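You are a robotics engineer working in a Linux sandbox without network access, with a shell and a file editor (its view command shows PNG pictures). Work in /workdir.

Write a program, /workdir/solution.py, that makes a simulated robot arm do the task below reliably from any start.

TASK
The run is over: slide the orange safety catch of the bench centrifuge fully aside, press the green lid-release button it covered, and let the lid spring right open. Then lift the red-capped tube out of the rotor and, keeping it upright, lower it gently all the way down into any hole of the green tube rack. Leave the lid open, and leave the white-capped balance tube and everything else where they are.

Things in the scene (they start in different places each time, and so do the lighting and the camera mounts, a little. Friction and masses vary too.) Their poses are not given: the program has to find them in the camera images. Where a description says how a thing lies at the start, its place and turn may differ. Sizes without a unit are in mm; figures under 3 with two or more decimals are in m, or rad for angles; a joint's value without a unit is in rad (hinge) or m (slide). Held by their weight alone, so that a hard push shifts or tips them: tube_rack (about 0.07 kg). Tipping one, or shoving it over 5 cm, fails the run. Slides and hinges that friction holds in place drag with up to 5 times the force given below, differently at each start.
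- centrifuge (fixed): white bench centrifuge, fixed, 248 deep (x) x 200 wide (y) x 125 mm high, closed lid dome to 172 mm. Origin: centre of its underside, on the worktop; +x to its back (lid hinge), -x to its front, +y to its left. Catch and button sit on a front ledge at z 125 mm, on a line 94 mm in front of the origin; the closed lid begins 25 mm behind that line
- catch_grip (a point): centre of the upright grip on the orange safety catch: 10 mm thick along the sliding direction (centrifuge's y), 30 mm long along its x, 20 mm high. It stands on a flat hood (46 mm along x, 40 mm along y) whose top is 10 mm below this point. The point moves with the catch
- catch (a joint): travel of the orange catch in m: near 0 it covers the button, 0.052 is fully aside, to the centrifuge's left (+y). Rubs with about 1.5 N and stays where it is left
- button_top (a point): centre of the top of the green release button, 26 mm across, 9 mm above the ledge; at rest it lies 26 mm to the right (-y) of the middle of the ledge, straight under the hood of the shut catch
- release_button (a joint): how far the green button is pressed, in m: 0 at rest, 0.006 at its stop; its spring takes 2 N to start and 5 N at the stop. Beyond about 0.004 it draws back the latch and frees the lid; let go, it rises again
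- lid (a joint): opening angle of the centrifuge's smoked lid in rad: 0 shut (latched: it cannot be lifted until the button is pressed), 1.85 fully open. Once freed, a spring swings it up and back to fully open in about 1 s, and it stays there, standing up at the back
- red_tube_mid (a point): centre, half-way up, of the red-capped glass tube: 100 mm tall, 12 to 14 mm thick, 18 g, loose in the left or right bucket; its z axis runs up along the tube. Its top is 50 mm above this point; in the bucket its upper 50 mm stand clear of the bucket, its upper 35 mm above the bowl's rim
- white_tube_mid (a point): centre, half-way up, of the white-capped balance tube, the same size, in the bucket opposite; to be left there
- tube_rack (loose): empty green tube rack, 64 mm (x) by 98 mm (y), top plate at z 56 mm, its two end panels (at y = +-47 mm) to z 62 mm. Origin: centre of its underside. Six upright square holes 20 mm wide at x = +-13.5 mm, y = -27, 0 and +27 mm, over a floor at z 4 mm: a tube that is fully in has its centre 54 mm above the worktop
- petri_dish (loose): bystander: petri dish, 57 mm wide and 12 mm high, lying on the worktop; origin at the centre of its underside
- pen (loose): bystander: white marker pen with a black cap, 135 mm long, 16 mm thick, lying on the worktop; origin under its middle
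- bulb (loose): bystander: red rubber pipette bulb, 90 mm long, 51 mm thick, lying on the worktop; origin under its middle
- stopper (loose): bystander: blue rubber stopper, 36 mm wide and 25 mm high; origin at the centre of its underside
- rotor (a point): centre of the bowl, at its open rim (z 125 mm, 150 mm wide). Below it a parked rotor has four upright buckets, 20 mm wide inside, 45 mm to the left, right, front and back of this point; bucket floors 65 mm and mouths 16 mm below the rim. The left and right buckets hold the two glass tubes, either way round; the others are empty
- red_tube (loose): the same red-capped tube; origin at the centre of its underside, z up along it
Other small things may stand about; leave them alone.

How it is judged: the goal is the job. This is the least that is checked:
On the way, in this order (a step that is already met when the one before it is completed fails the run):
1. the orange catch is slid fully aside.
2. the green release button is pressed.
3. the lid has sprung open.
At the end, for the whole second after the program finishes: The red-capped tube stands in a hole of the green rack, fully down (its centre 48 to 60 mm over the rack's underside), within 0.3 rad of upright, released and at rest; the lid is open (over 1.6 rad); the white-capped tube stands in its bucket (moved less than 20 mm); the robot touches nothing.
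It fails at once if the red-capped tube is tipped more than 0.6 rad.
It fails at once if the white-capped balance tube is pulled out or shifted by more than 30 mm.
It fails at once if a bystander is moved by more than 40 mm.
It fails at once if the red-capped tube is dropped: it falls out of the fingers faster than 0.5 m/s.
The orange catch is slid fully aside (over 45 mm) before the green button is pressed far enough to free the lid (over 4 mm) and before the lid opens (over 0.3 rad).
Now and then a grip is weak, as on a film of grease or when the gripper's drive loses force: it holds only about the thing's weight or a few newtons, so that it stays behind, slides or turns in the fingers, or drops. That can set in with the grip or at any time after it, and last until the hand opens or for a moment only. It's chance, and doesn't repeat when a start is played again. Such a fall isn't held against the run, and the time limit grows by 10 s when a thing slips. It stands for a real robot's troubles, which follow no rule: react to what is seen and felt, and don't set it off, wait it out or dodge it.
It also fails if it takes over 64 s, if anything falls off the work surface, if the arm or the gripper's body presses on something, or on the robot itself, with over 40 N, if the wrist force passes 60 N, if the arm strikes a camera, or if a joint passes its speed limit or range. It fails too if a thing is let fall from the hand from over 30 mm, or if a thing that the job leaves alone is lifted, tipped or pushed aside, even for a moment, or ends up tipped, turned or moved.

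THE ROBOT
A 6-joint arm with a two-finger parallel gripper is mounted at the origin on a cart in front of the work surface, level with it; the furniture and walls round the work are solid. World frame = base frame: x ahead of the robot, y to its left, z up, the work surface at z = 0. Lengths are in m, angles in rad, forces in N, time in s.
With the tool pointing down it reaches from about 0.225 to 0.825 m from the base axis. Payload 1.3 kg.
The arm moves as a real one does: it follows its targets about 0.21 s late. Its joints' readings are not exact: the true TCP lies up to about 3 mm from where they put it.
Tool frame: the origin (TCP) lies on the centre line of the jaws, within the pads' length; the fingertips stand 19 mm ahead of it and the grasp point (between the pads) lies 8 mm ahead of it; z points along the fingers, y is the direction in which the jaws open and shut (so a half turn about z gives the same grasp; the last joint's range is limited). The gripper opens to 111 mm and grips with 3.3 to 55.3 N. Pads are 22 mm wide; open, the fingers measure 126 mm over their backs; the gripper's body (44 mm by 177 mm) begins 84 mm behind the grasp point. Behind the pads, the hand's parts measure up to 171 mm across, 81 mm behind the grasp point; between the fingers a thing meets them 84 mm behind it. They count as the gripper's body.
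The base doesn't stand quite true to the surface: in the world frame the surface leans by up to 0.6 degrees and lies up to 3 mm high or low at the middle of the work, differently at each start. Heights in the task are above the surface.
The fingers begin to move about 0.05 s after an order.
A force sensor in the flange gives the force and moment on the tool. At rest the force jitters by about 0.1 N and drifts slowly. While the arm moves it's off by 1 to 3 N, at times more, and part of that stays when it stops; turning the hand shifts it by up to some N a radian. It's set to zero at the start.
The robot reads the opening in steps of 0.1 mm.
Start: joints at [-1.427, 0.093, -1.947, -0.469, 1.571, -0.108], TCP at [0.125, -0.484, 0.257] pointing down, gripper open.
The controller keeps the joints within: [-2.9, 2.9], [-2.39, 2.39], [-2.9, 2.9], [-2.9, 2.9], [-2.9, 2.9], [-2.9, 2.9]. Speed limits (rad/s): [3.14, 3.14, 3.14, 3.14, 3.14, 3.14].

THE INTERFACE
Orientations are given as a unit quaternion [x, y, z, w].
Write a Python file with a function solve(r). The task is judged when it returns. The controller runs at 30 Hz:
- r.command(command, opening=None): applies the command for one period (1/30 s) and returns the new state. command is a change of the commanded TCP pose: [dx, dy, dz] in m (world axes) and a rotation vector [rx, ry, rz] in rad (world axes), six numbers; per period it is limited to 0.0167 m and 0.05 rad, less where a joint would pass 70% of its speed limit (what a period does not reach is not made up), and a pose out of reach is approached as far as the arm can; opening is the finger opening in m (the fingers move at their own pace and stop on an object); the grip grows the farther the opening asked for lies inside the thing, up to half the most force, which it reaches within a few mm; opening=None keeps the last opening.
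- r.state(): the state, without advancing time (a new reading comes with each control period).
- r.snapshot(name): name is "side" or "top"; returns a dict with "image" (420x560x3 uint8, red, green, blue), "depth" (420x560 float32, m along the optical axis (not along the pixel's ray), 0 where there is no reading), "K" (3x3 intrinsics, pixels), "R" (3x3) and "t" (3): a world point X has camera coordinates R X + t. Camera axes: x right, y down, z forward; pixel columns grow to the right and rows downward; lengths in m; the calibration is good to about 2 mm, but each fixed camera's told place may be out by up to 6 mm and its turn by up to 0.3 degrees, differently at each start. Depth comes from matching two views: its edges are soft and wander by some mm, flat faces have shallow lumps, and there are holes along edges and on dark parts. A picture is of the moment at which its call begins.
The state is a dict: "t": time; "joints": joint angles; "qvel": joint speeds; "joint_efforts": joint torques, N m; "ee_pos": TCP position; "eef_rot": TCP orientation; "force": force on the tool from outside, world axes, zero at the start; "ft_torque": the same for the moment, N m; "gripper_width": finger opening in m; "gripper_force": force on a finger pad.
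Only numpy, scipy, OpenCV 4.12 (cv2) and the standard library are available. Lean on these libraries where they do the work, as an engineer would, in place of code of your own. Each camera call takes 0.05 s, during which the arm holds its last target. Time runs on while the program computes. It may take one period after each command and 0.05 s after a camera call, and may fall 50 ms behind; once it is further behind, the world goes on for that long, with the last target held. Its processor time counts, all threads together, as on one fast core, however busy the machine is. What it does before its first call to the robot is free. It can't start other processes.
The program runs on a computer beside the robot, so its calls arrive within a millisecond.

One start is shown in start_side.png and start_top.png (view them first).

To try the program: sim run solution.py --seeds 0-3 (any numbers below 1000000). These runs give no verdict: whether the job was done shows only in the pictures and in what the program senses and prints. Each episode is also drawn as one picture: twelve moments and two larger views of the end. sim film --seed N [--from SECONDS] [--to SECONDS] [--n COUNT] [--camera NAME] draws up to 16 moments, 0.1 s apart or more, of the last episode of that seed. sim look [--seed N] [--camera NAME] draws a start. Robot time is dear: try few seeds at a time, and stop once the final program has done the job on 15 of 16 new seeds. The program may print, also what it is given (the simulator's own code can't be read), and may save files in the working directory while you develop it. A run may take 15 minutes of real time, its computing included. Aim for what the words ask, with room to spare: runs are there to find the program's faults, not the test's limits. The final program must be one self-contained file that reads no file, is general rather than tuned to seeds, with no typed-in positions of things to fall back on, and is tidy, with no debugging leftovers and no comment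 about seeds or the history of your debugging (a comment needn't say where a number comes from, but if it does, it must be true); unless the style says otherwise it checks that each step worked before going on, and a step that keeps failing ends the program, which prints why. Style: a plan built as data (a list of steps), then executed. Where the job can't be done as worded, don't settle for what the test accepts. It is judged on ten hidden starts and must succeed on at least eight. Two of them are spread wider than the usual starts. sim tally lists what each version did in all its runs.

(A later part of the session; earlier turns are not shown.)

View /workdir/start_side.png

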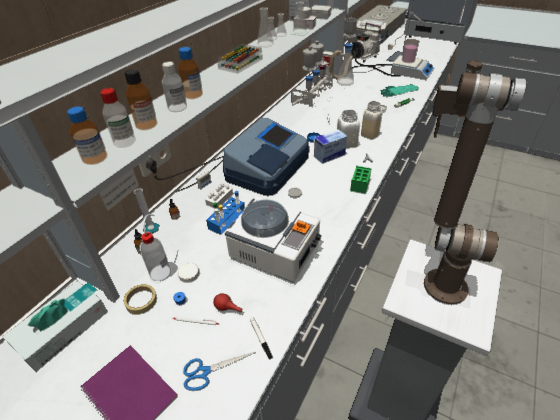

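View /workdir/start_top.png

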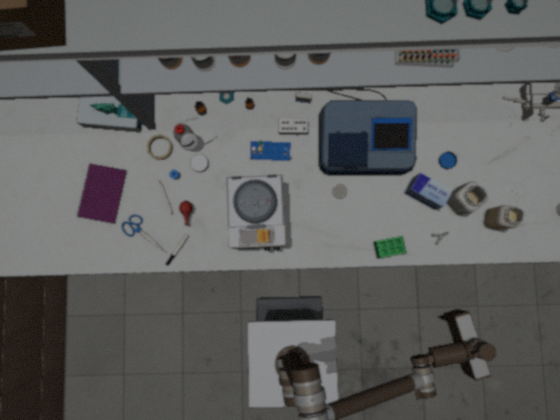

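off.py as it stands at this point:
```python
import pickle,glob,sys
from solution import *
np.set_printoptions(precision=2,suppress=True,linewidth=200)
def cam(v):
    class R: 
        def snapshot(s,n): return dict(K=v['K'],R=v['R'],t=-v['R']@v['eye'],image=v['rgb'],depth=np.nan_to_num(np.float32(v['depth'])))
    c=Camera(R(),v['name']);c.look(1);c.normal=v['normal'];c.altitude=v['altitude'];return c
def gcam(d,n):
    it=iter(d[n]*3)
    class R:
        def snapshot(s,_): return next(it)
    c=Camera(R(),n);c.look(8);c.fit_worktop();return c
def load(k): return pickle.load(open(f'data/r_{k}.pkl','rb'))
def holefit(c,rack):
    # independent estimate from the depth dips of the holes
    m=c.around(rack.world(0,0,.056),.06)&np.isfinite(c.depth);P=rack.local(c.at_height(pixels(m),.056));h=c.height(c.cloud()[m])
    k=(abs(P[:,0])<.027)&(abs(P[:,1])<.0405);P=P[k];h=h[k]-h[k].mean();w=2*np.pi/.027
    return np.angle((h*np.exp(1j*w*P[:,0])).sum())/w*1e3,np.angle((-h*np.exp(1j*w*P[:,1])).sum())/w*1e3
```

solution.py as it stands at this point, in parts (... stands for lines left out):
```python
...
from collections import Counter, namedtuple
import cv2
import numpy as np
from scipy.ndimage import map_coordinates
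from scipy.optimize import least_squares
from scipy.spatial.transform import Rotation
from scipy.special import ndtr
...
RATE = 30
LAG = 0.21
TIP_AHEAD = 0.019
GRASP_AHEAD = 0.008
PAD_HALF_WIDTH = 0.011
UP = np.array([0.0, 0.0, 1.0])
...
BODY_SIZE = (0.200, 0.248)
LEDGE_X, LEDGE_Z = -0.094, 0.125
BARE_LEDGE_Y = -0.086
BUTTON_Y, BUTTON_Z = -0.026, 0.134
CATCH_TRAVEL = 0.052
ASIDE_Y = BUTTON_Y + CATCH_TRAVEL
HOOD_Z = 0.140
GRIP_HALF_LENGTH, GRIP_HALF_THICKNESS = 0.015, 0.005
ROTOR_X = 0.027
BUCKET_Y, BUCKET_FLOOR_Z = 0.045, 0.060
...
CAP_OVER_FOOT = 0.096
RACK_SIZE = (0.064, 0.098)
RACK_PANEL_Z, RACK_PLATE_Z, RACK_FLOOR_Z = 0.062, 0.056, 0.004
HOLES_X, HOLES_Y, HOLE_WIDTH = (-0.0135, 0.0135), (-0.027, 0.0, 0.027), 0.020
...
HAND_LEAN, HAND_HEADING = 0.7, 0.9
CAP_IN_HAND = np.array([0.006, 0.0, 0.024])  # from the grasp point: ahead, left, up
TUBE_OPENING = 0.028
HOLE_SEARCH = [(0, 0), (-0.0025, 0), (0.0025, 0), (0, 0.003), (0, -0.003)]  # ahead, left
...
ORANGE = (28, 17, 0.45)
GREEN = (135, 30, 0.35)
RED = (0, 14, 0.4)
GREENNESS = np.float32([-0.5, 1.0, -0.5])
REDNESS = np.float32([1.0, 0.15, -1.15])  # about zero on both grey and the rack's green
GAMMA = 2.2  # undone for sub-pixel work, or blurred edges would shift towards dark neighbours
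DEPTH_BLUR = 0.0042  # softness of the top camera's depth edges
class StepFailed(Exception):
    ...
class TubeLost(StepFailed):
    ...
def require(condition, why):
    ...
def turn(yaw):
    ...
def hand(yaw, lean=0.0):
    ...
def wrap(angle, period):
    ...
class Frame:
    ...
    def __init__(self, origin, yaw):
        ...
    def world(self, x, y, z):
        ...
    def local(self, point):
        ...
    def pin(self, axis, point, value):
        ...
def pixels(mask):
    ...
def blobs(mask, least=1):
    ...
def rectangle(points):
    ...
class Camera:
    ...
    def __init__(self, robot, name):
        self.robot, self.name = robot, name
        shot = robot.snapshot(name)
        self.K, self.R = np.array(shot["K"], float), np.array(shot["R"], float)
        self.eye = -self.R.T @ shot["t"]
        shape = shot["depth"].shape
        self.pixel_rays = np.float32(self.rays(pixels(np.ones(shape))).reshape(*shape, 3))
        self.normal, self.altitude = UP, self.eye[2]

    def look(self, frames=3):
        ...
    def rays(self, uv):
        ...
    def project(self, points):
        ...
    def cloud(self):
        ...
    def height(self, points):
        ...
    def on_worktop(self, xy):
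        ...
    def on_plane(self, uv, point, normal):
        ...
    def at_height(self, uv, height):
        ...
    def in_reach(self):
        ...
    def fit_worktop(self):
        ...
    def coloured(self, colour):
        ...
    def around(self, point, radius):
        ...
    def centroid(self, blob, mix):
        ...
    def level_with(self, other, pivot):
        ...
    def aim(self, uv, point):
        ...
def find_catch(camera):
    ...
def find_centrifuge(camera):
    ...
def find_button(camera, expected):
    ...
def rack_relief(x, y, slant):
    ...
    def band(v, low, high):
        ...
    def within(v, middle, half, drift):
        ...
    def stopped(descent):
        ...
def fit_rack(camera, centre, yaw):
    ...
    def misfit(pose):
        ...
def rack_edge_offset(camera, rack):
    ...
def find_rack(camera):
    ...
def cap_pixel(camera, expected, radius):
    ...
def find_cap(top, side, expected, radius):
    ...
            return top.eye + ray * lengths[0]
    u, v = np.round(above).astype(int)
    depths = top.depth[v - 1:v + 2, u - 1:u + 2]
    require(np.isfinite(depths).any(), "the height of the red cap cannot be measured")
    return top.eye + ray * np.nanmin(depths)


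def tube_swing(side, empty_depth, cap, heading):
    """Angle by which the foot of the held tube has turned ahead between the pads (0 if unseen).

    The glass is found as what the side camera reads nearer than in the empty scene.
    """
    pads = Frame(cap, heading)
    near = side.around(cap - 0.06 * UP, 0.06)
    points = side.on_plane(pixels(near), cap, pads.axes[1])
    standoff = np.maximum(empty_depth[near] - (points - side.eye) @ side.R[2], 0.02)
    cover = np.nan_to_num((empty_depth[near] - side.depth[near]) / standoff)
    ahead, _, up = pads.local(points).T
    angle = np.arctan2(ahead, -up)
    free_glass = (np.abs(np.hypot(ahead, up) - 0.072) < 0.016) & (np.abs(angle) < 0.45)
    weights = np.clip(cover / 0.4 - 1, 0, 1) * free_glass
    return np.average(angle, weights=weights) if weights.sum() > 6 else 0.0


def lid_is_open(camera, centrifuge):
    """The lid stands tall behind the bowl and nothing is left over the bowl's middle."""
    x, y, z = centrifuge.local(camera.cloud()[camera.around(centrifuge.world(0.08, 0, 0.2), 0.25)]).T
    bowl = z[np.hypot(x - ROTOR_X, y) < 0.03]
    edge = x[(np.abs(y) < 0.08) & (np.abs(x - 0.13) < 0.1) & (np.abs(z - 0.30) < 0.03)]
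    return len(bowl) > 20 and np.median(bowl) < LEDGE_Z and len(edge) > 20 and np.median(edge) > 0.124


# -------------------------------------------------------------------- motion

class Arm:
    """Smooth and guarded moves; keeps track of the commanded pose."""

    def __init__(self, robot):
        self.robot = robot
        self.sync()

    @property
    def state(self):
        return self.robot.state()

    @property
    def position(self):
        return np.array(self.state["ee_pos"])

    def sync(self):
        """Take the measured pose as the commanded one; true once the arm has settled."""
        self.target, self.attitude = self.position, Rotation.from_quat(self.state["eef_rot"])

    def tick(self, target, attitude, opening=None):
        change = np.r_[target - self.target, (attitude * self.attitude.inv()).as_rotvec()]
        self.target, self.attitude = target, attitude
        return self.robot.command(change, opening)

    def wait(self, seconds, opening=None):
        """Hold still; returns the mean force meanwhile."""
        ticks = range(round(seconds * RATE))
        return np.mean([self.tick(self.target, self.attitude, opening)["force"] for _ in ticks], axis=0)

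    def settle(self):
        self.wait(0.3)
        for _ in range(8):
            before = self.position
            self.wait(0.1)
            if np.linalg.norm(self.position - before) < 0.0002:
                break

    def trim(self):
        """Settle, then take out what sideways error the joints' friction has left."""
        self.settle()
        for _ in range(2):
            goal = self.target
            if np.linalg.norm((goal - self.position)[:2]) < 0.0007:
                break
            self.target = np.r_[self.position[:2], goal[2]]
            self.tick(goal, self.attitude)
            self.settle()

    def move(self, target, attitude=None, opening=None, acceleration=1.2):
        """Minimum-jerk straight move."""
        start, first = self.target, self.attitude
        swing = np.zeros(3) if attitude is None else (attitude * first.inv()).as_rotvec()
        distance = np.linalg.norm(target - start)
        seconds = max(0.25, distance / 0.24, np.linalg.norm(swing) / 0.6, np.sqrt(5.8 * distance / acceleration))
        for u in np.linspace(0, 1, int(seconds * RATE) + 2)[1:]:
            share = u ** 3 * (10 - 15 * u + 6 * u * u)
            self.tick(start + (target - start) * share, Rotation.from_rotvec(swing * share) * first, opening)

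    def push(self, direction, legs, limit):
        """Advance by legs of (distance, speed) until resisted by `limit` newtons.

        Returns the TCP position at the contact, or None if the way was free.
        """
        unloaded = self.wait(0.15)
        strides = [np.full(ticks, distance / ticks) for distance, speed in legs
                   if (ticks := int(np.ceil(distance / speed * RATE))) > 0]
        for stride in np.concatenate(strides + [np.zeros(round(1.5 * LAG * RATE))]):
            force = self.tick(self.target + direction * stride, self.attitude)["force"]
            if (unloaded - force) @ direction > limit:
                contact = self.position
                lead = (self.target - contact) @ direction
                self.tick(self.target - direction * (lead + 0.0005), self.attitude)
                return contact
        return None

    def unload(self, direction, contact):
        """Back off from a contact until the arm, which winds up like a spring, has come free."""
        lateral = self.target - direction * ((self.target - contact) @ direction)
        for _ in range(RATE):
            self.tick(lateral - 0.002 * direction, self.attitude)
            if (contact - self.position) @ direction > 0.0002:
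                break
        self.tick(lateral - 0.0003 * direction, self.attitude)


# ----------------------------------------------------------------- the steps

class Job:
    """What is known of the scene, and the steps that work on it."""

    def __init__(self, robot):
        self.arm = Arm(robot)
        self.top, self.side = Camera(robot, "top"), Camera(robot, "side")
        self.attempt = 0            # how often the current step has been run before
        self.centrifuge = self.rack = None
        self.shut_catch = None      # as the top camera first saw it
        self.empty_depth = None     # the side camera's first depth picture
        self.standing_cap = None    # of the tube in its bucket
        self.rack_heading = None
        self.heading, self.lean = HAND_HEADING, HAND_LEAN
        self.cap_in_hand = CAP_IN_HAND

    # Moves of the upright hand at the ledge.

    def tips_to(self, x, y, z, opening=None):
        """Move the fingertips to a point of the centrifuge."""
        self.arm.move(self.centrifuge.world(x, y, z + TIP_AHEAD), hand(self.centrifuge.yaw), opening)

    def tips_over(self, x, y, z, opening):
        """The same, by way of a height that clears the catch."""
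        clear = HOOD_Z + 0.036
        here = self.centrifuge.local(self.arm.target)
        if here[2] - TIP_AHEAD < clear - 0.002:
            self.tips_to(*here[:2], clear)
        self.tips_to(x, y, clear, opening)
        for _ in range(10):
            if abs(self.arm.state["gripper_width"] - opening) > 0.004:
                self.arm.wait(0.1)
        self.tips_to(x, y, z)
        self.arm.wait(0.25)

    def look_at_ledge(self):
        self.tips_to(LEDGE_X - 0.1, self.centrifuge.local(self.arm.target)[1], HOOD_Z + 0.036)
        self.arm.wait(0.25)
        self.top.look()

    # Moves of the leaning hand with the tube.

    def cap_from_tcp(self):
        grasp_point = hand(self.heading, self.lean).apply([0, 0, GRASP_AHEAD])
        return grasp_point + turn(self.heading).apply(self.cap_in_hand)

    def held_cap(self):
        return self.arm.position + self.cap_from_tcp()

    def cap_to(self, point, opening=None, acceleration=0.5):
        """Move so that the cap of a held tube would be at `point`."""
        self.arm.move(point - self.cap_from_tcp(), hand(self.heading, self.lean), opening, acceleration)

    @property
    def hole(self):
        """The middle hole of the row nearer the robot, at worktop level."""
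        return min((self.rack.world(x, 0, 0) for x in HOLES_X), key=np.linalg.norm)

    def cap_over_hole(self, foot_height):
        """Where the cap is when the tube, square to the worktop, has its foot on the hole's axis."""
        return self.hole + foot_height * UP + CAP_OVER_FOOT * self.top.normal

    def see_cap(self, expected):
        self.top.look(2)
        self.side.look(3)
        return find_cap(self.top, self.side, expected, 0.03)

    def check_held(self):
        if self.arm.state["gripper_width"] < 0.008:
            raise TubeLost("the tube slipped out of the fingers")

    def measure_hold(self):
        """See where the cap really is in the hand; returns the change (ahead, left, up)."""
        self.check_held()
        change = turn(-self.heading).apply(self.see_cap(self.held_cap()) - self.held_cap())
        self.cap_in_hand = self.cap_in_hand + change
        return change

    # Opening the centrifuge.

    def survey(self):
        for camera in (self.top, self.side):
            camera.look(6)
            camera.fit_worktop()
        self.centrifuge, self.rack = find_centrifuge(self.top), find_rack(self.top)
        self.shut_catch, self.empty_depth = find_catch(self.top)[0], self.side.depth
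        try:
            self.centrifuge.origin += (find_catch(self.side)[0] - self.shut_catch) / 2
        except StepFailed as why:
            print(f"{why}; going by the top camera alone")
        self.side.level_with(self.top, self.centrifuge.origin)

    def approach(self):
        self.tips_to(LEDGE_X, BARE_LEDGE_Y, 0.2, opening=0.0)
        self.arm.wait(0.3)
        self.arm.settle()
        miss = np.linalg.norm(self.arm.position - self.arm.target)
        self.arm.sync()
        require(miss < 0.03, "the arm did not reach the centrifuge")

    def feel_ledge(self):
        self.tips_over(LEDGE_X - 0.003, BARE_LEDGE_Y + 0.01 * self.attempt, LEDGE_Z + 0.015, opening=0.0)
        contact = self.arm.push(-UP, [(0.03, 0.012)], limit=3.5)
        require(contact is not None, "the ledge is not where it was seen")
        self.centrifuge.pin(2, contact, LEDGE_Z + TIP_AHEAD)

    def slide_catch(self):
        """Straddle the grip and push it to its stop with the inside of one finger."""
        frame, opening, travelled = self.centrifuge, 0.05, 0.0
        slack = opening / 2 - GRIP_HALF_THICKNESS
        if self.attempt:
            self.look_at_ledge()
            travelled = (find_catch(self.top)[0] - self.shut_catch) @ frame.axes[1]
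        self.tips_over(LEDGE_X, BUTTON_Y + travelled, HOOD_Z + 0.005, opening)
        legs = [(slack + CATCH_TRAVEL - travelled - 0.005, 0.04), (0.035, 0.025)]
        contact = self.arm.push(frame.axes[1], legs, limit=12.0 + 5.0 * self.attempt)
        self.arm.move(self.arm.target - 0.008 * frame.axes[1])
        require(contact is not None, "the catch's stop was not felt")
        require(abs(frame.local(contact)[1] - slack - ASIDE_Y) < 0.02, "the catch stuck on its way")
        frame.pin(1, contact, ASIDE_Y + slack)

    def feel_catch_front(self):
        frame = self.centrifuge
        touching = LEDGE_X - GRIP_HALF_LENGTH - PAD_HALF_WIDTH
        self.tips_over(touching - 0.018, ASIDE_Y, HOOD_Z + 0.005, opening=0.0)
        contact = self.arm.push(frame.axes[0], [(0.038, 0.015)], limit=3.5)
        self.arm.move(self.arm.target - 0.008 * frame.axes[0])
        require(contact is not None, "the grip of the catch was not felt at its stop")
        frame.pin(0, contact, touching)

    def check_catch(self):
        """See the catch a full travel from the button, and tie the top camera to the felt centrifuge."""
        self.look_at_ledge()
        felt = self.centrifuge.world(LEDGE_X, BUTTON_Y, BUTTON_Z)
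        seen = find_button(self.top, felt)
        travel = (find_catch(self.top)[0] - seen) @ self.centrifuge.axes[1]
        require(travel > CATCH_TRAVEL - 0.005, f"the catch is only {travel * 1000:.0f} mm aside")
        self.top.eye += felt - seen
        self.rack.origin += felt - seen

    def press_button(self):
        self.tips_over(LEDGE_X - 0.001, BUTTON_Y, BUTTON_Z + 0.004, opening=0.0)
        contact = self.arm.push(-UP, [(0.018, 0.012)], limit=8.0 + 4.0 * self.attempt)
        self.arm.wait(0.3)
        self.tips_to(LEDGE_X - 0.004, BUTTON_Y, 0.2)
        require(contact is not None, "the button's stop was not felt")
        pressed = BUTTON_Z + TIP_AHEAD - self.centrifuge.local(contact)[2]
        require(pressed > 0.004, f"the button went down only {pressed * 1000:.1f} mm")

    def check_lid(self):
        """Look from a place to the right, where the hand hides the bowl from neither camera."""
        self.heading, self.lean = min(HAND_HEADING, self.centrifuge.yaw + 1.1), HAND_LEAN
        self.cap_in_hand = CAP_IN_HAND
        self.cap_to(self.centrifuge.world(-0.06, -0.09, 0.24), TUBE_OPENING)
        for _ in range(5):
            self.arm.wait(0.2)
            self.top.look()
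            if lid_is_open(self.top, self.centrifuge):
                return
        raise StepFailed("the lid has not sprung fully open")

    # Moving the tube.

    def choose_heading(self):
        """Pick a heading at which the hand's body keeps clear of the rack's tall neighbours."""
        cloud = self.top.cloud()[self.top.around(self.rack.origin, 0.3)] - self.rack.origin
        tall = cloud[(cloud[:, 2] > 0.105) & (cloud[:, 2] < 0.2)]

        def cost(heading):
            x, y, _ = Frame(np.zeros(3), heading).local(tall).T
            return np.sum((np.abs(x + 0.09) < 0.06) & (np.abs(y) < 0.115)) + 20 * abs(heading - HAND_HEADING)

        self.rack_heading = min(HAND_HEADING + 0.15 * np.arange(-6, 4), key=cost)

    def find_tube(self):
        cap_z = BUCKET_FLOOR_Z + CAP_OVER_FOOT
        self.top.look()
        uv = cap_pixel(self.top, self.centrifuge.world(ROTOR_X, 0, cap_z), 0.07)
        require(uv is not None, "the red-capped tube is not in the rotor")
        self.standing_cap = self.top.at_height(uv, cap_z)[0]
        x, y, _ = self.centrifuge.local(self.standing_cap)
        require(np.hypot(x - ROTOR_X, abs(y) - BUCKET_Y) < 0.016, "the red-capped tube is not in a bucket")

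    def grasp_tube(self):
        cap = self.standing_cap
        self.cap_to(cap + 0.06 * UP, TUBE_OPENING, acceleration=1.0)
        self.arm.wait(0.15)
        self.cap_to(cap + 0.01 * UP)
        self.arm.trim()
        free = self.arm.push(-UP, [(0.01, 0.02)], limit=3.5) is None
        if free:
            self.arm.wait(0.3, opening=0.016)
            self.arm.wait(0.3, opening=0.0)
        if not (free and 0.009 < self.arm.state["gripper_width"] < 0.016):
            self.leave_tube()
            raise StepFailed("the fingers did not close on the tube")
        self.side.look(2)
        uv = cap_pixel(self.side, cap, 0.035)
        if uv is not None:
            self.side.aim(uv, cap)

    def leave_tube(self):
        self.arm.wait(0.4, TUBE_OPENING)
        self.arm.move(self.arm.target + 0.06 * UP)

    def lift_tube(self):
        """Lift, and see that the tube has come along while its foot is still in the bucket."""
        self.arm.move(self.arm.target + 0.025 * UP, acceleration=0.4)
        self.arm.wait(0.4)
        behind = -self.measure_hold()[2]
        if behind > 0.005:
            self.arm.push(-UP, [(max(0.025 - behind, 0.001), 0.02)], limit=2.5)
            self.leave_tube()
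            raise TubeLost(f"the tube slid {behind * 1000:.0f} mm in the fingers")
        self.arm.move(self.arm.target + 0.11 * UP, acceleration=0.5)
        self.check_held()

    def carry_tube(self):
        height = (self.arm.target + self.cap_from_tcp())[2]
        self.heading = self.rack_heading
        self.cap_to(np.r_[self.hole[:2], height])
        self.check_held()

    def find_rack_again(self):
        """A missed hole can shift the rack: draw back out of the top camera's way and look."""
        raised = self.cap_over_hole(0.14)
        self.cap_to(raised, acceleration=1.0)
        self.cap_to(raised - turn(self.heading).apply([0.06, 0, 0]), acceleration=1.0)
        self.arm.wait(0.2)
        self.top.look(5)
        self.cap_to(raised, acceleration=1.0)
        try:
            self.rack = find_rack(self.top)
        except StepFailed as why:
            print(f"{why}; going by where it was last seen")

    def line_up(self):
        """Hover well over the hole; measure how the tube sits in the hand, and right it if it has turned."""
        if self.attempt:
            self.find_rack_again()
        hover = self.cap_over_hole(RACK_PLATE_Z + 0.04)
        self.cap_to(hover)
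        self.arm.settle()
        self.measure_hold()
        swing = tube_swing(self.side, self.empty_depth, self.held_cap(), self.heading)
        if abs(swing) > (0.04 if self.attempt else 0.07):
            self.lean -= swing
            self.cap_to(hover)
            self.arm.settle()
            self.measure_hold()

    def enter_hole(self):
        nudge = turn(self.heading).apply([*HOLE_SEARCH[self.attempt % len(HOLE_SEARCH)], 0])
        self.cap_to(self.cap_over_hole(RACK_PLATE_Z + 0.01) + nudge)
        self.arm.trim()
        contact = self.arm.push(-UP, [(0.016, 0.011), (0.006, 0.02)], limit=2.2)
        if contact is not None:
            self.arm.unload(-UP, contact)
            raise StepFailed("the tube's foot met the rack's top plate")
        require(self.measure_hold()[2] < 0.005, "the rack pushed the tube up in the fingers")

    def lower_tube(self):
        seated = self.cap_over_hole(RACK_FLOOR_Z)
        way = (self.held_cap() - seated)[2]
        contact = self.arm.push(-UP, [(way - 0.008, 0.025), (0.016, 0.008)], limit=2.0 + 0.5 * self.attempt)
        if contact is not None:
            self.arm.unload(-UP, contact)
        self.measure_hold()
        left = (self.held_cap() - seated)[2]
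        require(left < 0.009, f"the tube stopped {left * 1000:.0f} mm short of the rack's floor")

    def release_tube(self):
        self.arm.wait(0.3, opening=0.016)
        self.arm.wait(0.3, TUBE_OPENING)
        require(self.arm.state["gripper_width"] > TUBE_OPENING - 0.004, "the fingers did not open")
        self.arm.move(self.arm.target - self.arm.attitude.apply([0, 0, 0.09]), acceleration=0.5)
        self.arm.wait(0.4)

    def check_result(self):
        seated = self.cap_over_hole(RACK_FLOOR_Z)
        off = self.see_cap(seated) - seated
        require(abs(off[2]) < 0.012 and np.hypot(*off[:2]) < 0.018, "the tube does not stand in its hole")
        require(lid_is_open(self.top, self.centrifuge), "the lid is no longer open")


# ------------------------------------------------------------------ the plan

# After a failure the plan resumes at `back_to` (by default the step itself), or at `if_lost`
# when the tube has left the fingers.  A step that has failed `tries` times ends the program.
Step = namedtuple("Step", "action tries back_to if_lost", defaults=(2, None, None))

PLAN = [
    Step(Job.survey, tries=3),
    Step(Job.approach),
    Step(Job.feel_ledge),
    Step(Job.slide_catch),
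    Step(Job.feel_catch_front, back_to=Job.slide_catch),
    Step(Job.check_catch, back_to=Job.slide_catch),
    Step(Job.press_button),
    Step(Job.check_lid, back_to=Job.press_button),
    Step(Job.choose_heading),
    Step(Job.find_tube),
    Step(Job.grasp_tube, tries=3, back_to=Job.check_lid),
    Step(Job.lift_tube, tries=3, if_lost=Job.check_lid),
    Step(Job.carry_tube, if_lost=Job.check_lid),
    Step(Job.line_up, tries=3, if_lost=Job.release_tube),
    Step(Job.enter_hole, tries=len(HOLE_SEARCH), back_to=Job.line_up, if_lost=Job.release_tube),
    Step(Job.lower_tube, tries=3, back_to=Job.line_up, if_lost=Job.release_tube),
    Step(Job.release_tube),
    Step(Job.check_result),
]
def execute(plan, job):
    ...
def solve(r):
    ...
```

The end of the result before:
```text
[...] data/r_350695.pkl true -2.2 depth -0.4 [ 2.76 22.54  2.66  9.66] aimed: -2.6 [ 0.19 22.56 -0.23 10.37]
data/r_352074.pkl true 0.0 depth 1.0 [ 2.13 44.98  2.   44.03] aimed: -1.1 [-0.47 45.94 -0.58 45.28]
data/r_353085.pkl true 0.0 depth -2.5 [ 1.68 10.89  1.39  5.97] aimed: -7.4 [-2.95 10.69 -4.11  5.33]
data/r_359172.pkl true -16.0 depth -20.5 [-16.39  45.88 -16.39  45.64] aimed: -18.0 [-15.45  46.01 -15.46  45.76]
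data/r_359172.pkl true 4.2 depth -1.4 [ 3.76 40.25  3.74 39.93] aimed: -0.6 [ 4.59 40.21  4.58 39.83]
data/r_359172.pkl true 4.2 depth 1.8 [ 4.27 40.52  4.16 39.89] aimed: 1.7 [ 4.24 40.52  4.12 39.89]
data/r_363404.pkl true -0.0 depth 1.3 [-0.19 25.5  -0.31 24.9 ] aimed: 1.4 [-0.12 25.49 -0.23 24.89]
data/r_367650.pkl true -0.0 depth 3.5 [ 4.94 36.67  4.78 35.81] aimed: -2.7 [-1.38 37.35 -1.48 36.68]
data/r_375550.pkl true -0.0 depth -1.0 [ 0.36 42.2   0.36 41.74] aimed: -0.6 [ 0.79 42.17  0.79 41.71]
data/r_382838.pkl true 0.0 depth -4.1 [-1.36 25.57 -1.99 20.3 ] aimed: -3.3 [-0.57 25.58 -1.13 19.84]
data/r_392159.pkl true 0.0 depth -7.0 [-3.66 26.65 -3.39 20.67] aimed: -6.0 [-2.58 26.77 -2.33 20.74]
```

```bash
cd /workdir; python3 - <<'E'
s=open('solution.py').read()
a=s.index("def tube_swing");b=s.index("def lid_is_open")
s=s[:a]+'''def tube_swing(side, empty_depth, cap, heading):
    """Angle by which the foot of the held tube has turned ahead between the pads (0 if unseen).

    The glass is found as what the side camera reads nearer than in the empty scene.
    """
    uv = cap_pixel(side, cap, 0.02)
    if uv is None:
        return 0.0
    pads = Frame(side.on_plane(uv, cap, side.R[2])[0], heading)
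    near = side.around(pads.world(0, 0, -0.06), 0.06)
    points = side.on_plane(pixels(near), pads.origin, pads.axes[1])
    standoff = np.maximum(empty_depth[near] - (points - side.eye) @ side.R[2], 0.02)
    cover = np.nan_to_num((empty_depth[near] - side.depth[near]) / standoff)
    ahead, _, up = pads.local(points).T
    angle = np.arctan2(ahead, -up)
    free_glass = (np.abs(np.hypot(ahead, up) - 0.072) < 0.016) & (np.abs(angle) < 0.45)
    weights = np.clip(cover / 0.4 - 1, 0, 1) * free_glass
    return refine_swing(side, pads, np.average(angle, weights=weights)) if weights.sum() > 6 else 0.0


def refine_swing(side, pads, rough):
    """The angle near `rough` at which the colour picture has an edge on both sides of the glass."""
    angles = rough + np.linspace(-0.12, 0.12, 49)
    axes = np.outer(np.sin(angles), pads.axes[0]) - np.outer(np.cos(angles), UP)
    lines = pads.origin + axes[:, None] * np.linspace(0.055, 0.088, 14)[:, None]
    across = np.cross(axes, pads.origin - side.eye)
    across /= np.linalg.norm(across, axis=1, keepdims=True)

    def colour(offset):
        uv = side.project(lines + offset * across[:, None])
        return cv2.remap(side.rgb, np.float32(uv), None, cv2.INTER_LINEAR)

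    left, right = (np.linalg.norm(colour(0.004 * way) - colour(0.0085 * way), axis=2) for way in (1, -1))
    score = np.sqrt(left * right).mean(axis=1) + 1e-6
    return np.average(angles, weights=np.maximum(score - 0.7 * score.max(), 0))


'''+s[b:]
s=s.replace("(0.04 if self.attempt else 0.07)","(0.035 if self.attempt else 0.055)")
s=s.replace('''        shot = robot.snapshot(name)
        self.K''','''        self.rgb = self.hsv = self.depth = None
        shot = robot.snapshot(name)
        self.K''')
open('solution.py','w').write(s)
E
cat > t11.py <<'E'
from off import *
for f in sorted(glob.glob('data/r_*')):
    V,L=pickle.load(open(f,'rb'));B=cam(V[1]);sw=[]
    for a,b in zip(V,V[1:]):
        if a['name']=='top' and b['name']=='side' and a['step']=='line_up':
            T,S=cam(a),cam(b);sw.append(tube_swing(S,B.depth,find_cap(T,S,a['hole']+[0,0,.19],.03),.9))
    v=[v for v in V if v['step']=='check_catch'][-1];c=cam(v);F=Frame(*v['cf']);tr=(find_catch(c)[0]-find_button(c,F.world(LEDGE_X,BUTTON_Y,BUTTON_Z)))@F.axes.T
    c=cam(V[-2]);x,y,z=F.local(c.cloud()[c.around(F.world(.08,0,.2),.25)]).T;e=x[(abs(y)<.08)&(abs(x-.13)<.1)&(abs(z-.3)<.03)]
    red=[((k.rgb@REDNESS)*k.coloured(RED)*k.around(V[-1]['hole']+[0,0,.1],.03)).max() for k in(c,cam(V[-1]))]
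    print(np.array(sw),'travel',tr*1e3,'lid',len(e),round(np.median(e),3),np.array(red))
E
python3 t11.py; awk 'length>120' solution.py; sed -n 1,60p solution.py; sim run solution.py --seeds 100-103
```

```text
[ 0.01  0.03 -0.05 -0.04  0.  ] travel [-1.43 51.9   5.69] lid 296 0.161 [0.38 0.58]
[-0.] travel [ 0.16 52.4   5.9 ] lid 291 0.162 [0.37 0.63]
[-0.03] travel [-0.21 51.11  5.79] lid 282 0.161 [0.34 0.61]
[-0.15  0.05  0.04] travel [-0.9  53.06  6.53] lid 291 0.163 [0.32 0.65]
[-0.] travel [-0.76 51.11  6.02] lid 264 0.162 [0.39 0.57]
[-0.01] travel [-1.81 52.02  5.94] lid 263 0.162 [0.39 0.56]
[0.01] travel [ 0.13 51.67  6.48] lid 318 0.16 [0.36 0.5 ]
[-0.01] travel [-0.17 51.97  6.28] lid 240 0.163 [0.35 0.52]
[-0.03] travel [-0.11 52.03  6.17] lid 306 0.161 [0.31 0.65]
"""Open the bench centrifuge and stand its red-capped tube in the green rack.

The cameras are out by more than the clearance of a rack hole, so they are tied
to the arm twice: at the centrifuge by touching it, and at the rack by seeing
the held tube and the hole in the same picture.  PLAN, at the end, lists the steps.
"""
from collections import Counter, namedtuple

import cv2
import numpy as np
from scipy.ndimage import map_coordinates
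from scipy.optimize import least_squares
from scipy.spatial.transform import Rotation
from scipy.special import ndtr

# Robot.  Lengths are in m, angles in rad, forces in N throughout.
RATE = 30
LAG = 0.21
TIP_AHEAD = 0.019
GRASP_AHEAD = 0.008
PAD_HALF_WIDTH = 0.011
UP = np.array([0.0, 0.0, 1.0])

# Centrifuge, in its own frame.
BODY_SIZE = (0.200, 0.248)
LEDGE_X, LEDGE_Z = -0.094, 0.125
BARE_LEDGE_Y = -0.086
BUTTON_Y, BUTTON_Z = -0.026, 0.134
CATCH_TRAVEL = 0.052
ASIDE_Y = BUTTON_Y + CATCH_TRAVEL
HOOD_Z = 0.140
GRIP_HALF_LENGTH, GRIP_HALF_THICKNESS = 0.015, 0.005
ROTOR_X = 0.027
BUCKET_Y, BUCKET_FLOOR_Z = 0.045, 0.060

# Tube and rack.  "The cap" as a point is the centre of the red seen from above, just under the top.
CAP_OVER_FOOT = 0.096
RACK_SIZE = (0.064, 0.098)
RACK_PANEL_Z, RACK_PLATE_Z, RACK_FLOOR_Z = 0.062, 0.056, 0.004
HOLES_X, HOLES_Y, HOLE_WIDTH = (-0.0135, 0.0135), (-0.027, 0.0, 0.027), 0.020

# The hand leans, turns and holds the glass under the cap so that both cameras see the cap.
HAND_LEAN, HAND_HEADING = 0.7, 0.9
CAP_IN_HAND = np.array([0.006, 0.0, 0.024])  # from the grasp point: ahead, left, up
TUBE_OPENING = 0.028
HOLE_SEARCH = [(0, 0), (-0.0025, 0), (0.0025, 0), (0, 0.003), (0, -0.003)]  # ahead, left

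# Colours: centre and half width of the hue in degrees, least saturation.
ORANGE = (28, 17, 0.45)
GREEN = (135, 30, 0.35)
RED = (0, 14, 0.4)
GREENNESS = np.float32([-0.5, 1.0, -0.5])
REDNESS = np.float32([1.0, 0.15, -1.15])  # about zero on both grey and the rack's green

GAMMA = 2.2  # undone for sub-pixel work, or blurred edges would shift towards dark neighbours
DEPTH_BLUR = 0.0042  # softness of the top camera's depth edges


class StepFailed(Exception):
    """A step did not have its effect."""
seed 100: ran (44.37 s)
  peaks (forces smoothed over 0.04 s; joint_speed as a share of its limit): {'wrist_N': 18.73, 'joint_speed': 0.44}
  printed:
    Done: the red-capped tube stands in the rack and the lid is open.
seed 101: ran (43.53 s)
  peaks (forces smoothed over 0.04 s; joint_speed as a share of its limit): {'wrist_N': 18.89, 'joint_speed': 0.38}
  printed:
    Done: the red-capped tube stands in the rack and the lid is open.
seed 102: ran (43.97 s)
  peaks (forces smoothed over 0.04 s; joint_speed as a share of its limit): {'wrist_N': 18.78, 'joint_speed': 0.4}
  printed:
    Done: the red-capped tube stands in the rack and the lid is open.
seed 103: ran (43.2 s)
  peaks (forces smoothed over 0.04 s; joint_speed as a share of its limit): {'wrist_N': 15.83, 'joint_speed': 0.39}
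  printed:
    Done: the red-capped tube stands in the rack and the lid is open.
seed 100 drawn, picture: /workdir/pics/film_45_100.png
seed 101 drawn, picture: /workdir/pics/film_45_101.png
seed 102 drawn, picture: /workdir/pics/film_45_102.png
seed 103 drawn, picture: /workdir/pics/film_45_103.png
4 run
```

View /workdir/pics/film_45_100.png

```bash
cd /workdir; md5sum solution.py; sim run solution.py --seeds 104-109 | grep -v printed:
```

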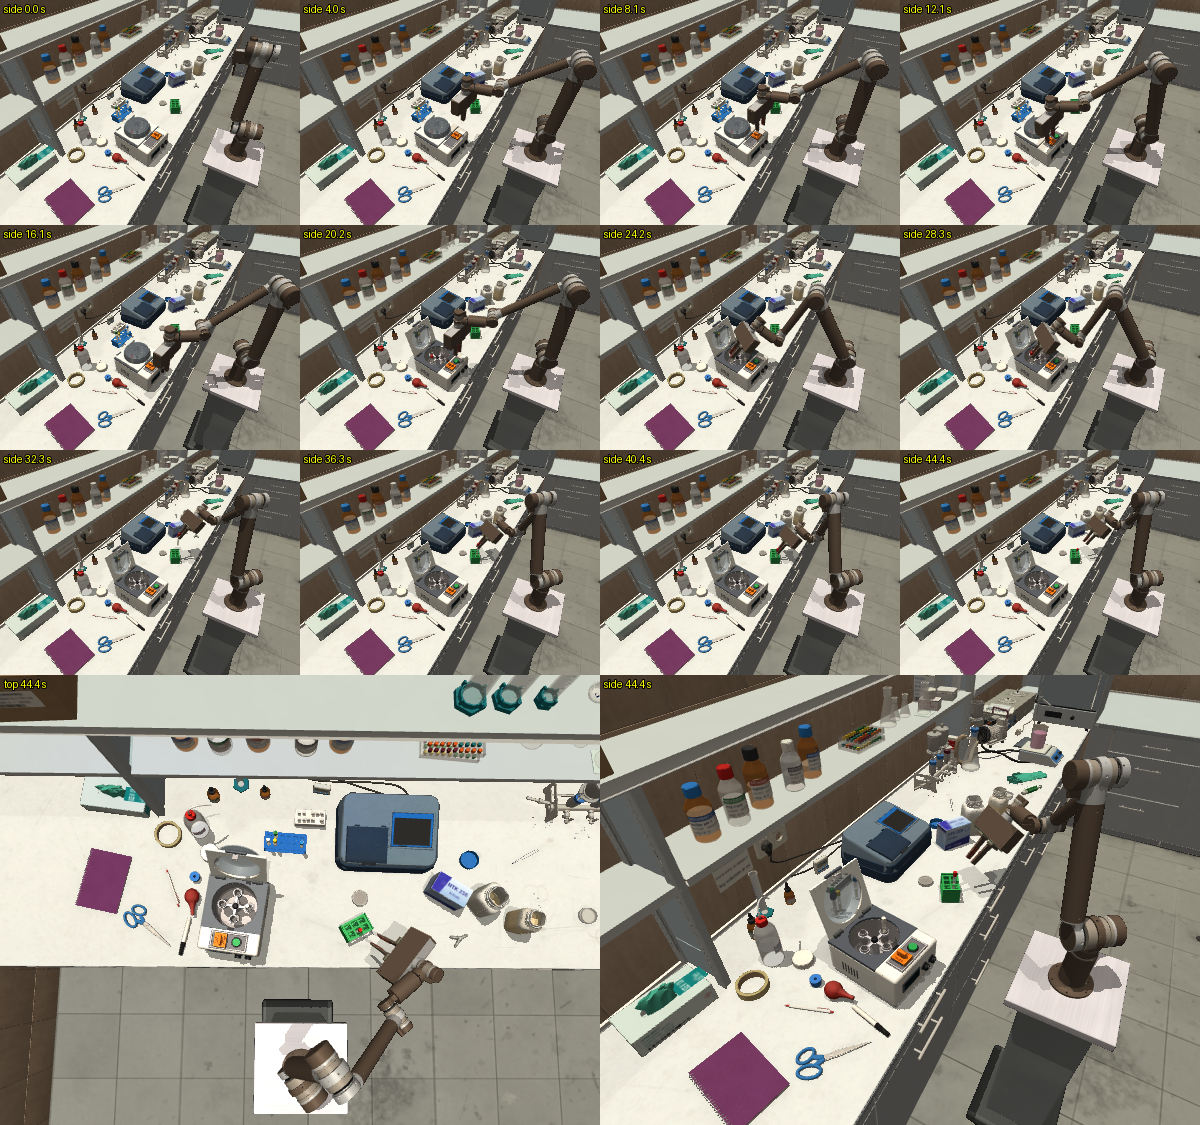

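```text
d36aefd783a3a4fddafa4ad347059490  solution.py
seed 104: ran (53.43 s, 0.05 s of it while the program computed)
  peaks (forces smoothed over 0.04 s; joint_speed as a share of its limit): {'wrist_N': 17.45, 'joint_speed': 0.37}
    lift_tube: the tube slipped out of the fingers; resuming at check_lid.
    Done: the red-capped tube stands in the rack and the lid is open.
seed 105: ran (45.0 s)
  peaks (forces smoothed over 0.04 s; joint_speed as a share of its limit): {'wrist_N': 17.02, 'joint_speed': 0.37}
    Done: the red-capped tube stands in the rack and the lid is open.
seed 106: ran (44.2 s)
  peaks (forces smoothed over 0.04 s; joint_speed as a share of its limit): {'wrist_N': 16.32, 'joint_speed': 0.34}
    Done: the red-capped tube stands in the rack and the lid is open.
seed 107: ran (42.8 s)
  peaks (forces smoothed over 0.04 s; joint_speed as a share of its limit): {'wrist_N': 18.84, 'joint_speed': 0.39}
    Done: the red-capped tube stands in the rack and the lid is open.
seed 108: ran (45.33 s)
  peaks (forces smoothed over 0.04 s; joint_speed as a share of its limit): {'wrist_N': 17.72, 'joint_speed': 0.38}
    Done: the red-capped tube stands in the rack and the lid is open.
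seed 109: ran (44.77 s)
  peaks (forces smoothed over 0.04 s; joint_speed as a share of its limit): {'wrist_N': 16.61, 'joint_speed': 0.39}
    Done: the red-capped tube stands in the rack and the lid is open.
seed 104 drawn, picture: /workdir/pics/film_51_104.png
seed 105 drawn, picture: /workdir/pics/film_51_105.png
seed 106 drawn, picture: /workdir/pics/film_51_106.png
seed 107 drawn, picture: /workdir/pics/film_51_107.png
seed 108 drawn, picture: /workdir/pics/film_51_108.png
seed 109 drawn, picture: /workdir/pics/film_51_109.png
6 run
```

```bash
cd /workdir; p=$(sim film --seed 104 --from 26 --to 33 --n 12 | grep -o '/workdir.*png'); cp $p f104.png; sim run solution.py --seeds 110-115 | grep -v printed:
```

View /workdir/f104.png

```text
seed 110: ran (44.37 s)
  peaks (forces smoothed over 0.04 s; joint_speed as a share of its limit): {'wrist_N': 17.9, 'joint_speed': 0.33}
    Done: the red-capped tube stands in the rack and the lid is open.
seed 111: ran (44.33 s)
  peaks (forces smoothed over 0.04 s; joint_speed as a share of its limit): {'wrist_N': 16.66, 'joint_speed': 0.4}
    Done: the red-capped tube stands in the rack and the lid is open.
seed 112: ran (45.1 s)
  peaks (forces smoothed over 0.04 s; joint_speed as a share of its limit): {'wrist_N': 17.18, 'joint_speed': 0.45}
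    Done: the red-capped tube stands in the rack and the lid is open.
seed 113: ran (43.37 s)
  peaks (forces smoothed over 0.04 s; joint_speed as a share of its limit): {'wrist_N': 17.17, 'joint_speed': 0.4}
    Done: the red-capped tube stands in the rack and the lid is open.
seed 114: ran (44.63 s)
  peaks (forces smoothed over 0.04 s; joint_speed as a share of its limit): {'wrist_N': 13.66, 'joint_speed': 0.36}
    Done: the red-capped tube stands in the rack and the lid is open.
seed 115: ran (44.13 s)
  peaks (forces smoothed over 0.04 s; joint_speed as a share of its limit): {'wrist_N': 18.21, 'joint_speed': 0.39}
    Done: the red-capped tube stands in the rack and the lid is open.
seed 110 drawn, picture: /workdir/pics/film_57_110.png
seed 111 drawn, picture: /workdir/pics/film_57_111.png
seed 112 drawn, picture: /workdir/pics/film_57_112.png
seed 113 drawn, picture: /workdir/pics/film_57_113.png
seed 114 drawn, picture: /workdir/pics/film_57_114.png
seed 115 drawn, picture: /workdir/pics/film_57_115.png
6 run
```

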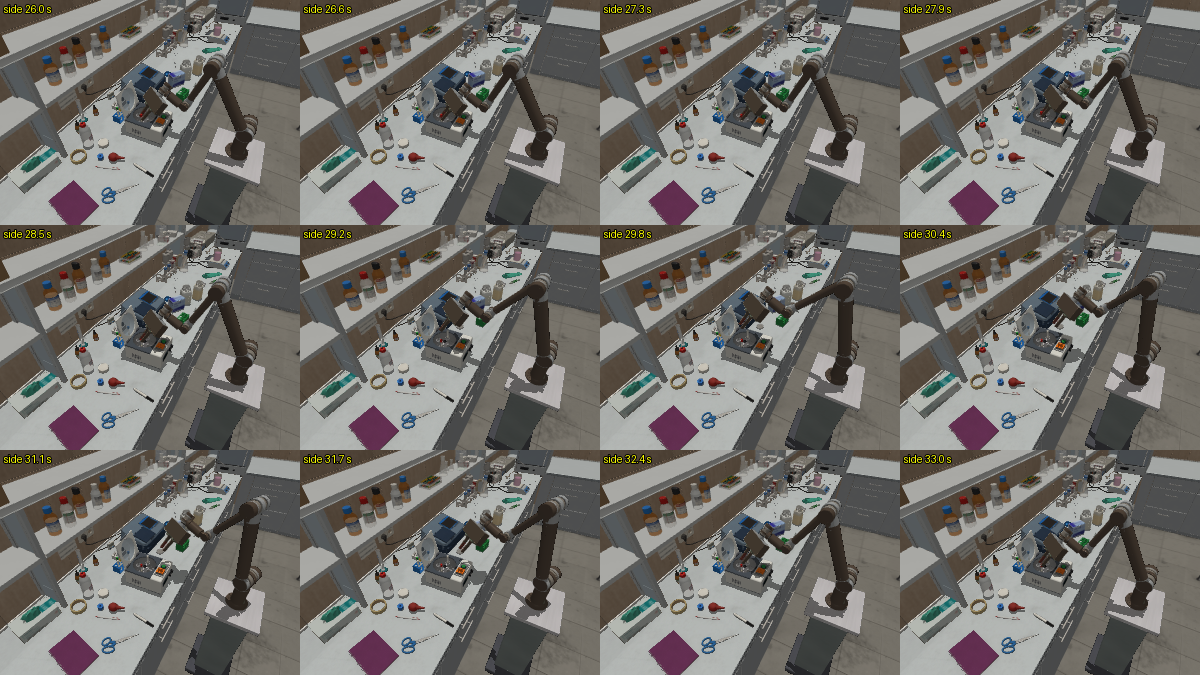

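```bash
cd /workdir; python3 - <<'E'
import cv2,glob,numpy as np
T=[]
for s in range(100,116):
    im=cv2.imread(glob.glob(f'pics/film_*_{s}.png')[0])[810:1020,770:1020]
    im=cv2.resize(im,None,fx=2,fy=2,interpolation=cv2.INTER_CUBIC);cv2.putText(im,str(s),(5,22),0,.8,(0,255,255),2);T.append(im)
cv2.imwrite('ends.png',np.vstack([np.hstack(T[i:i+4]) for i in range(0,16,4)]))
E
md5sum solution.py; grep -n "print(\|open(\|seed" solution.py; sim tally | tail -8; rm -rf data __pycache__
```

View /workdir/ends.png

```text
d36aefd783a3a4fddafa4ad347059490  solution.py
382:def lid_is_open(camera, centrifuge):
567:            print(f"{why}; going by the top camera alone")
635:            if lid_is_open(self.top, self.centrifuge):
712:            print(f"{why}; going by where it was last seen")
760:        require(lid_is_open(self.top, self.centrifuge), "the lid is no longer open")
805:                print(f"Giving up at {step.action.__name__}: {why}.")
808:            print(f"{step.action.__name__}: {why}; resuming at {resume.__name__}.")
810:    print("Done: the red-capped tube stands in the rack and the lid is open.")
version 5, grab.py: 12 runs, on seeds 6-17; peak wrist force 2 N, highest fall 0 mm, largest shift of a thing to be left alone 0 mm
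version 6, dev.py: 3 runs, on seeds 2-4; peak wrist force 21 N, highest fall 0 mm, largest shift of a thing to be left alone 0 mm
version 7, dev.py: 4 runs, on seeds 4-7; peak wrist force 19 N, highest fall 0 mm, largest shift of a thing to be left alone 0 mm
version 8, dev.py: 6 runs, on seeds 7-12; peak wrist force 19 N, highest fall 0 mm, largest shift of a thing to be left alone 0 mm
version 9, devA.py: 1 runs, on seeds 13; peak wrist force 26 N, highest fall 0 mm, largest shift of a thing to be left alone 0 mm
version 10, devB.py: 1 runs, on seeds 14; peak wrist force 20 N, highest fall 0 mm, largest shift of a thing to be left alone 0 mm
version 11, devC.py: 1 runs, on seeds 15; peak wrist force 18 N, highest fall 0 mm, largest shift of a thing to be left alone 0 mm
version 12, solution.py as it stands: 16 runs, on seeds 100-115; peak wrist force 19 N, highest fall 0 mm, largest shift of a thing to be left alone 0 mm
```

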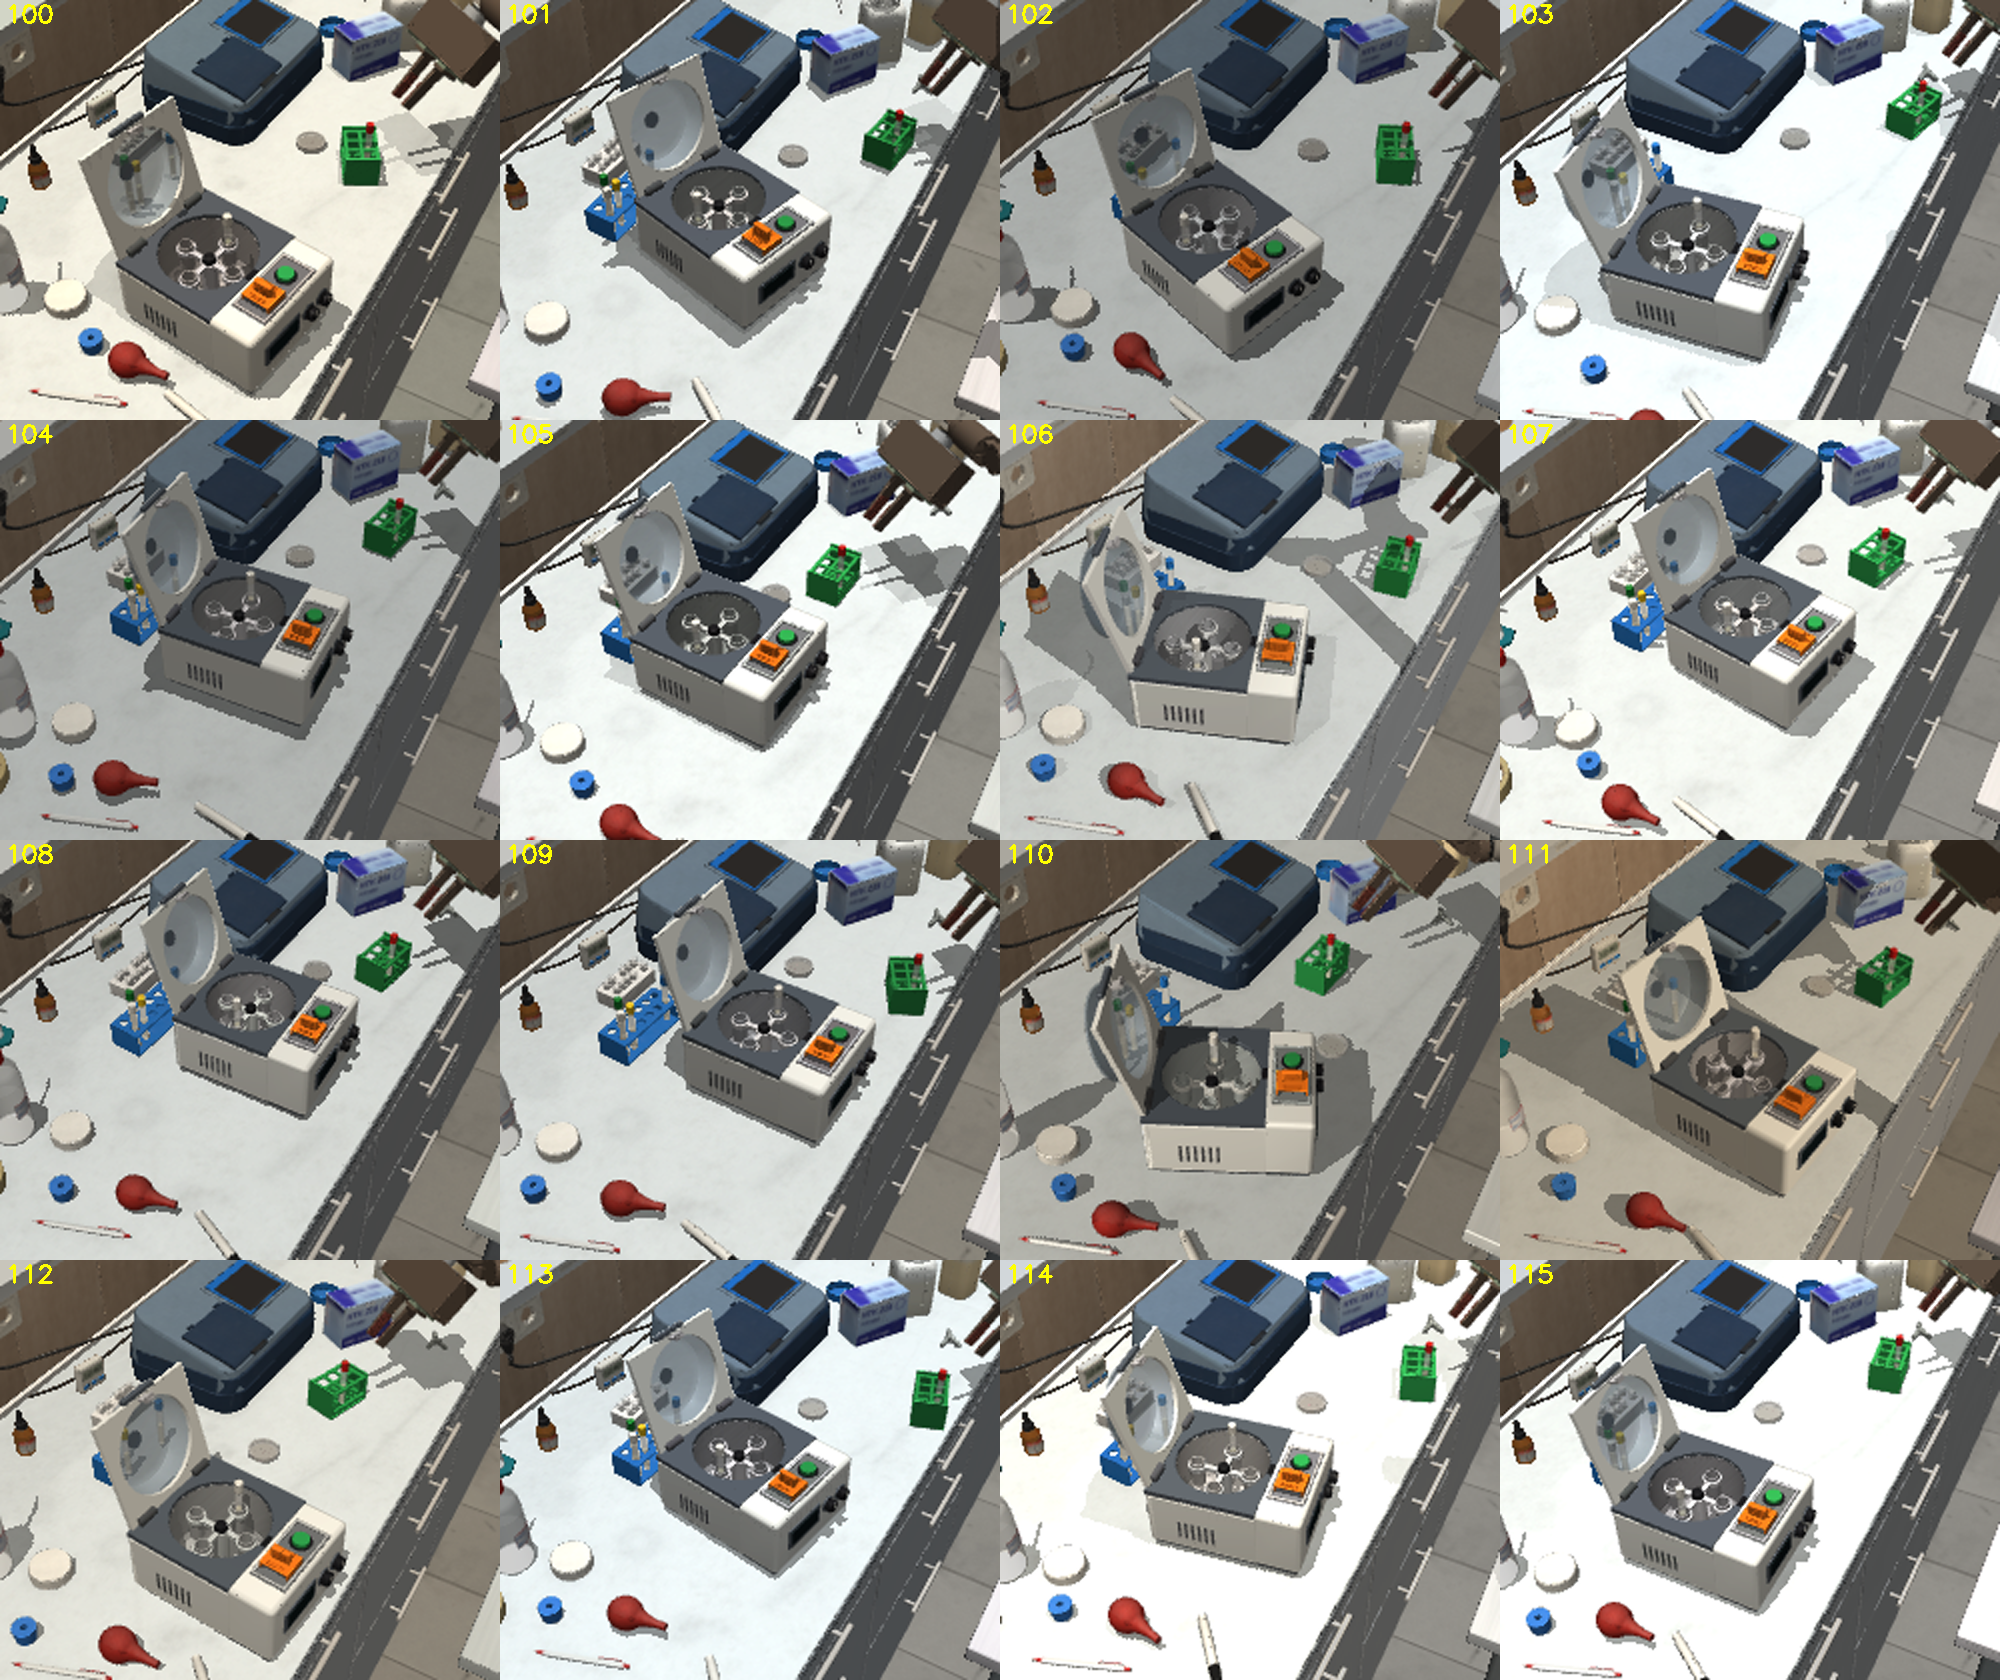

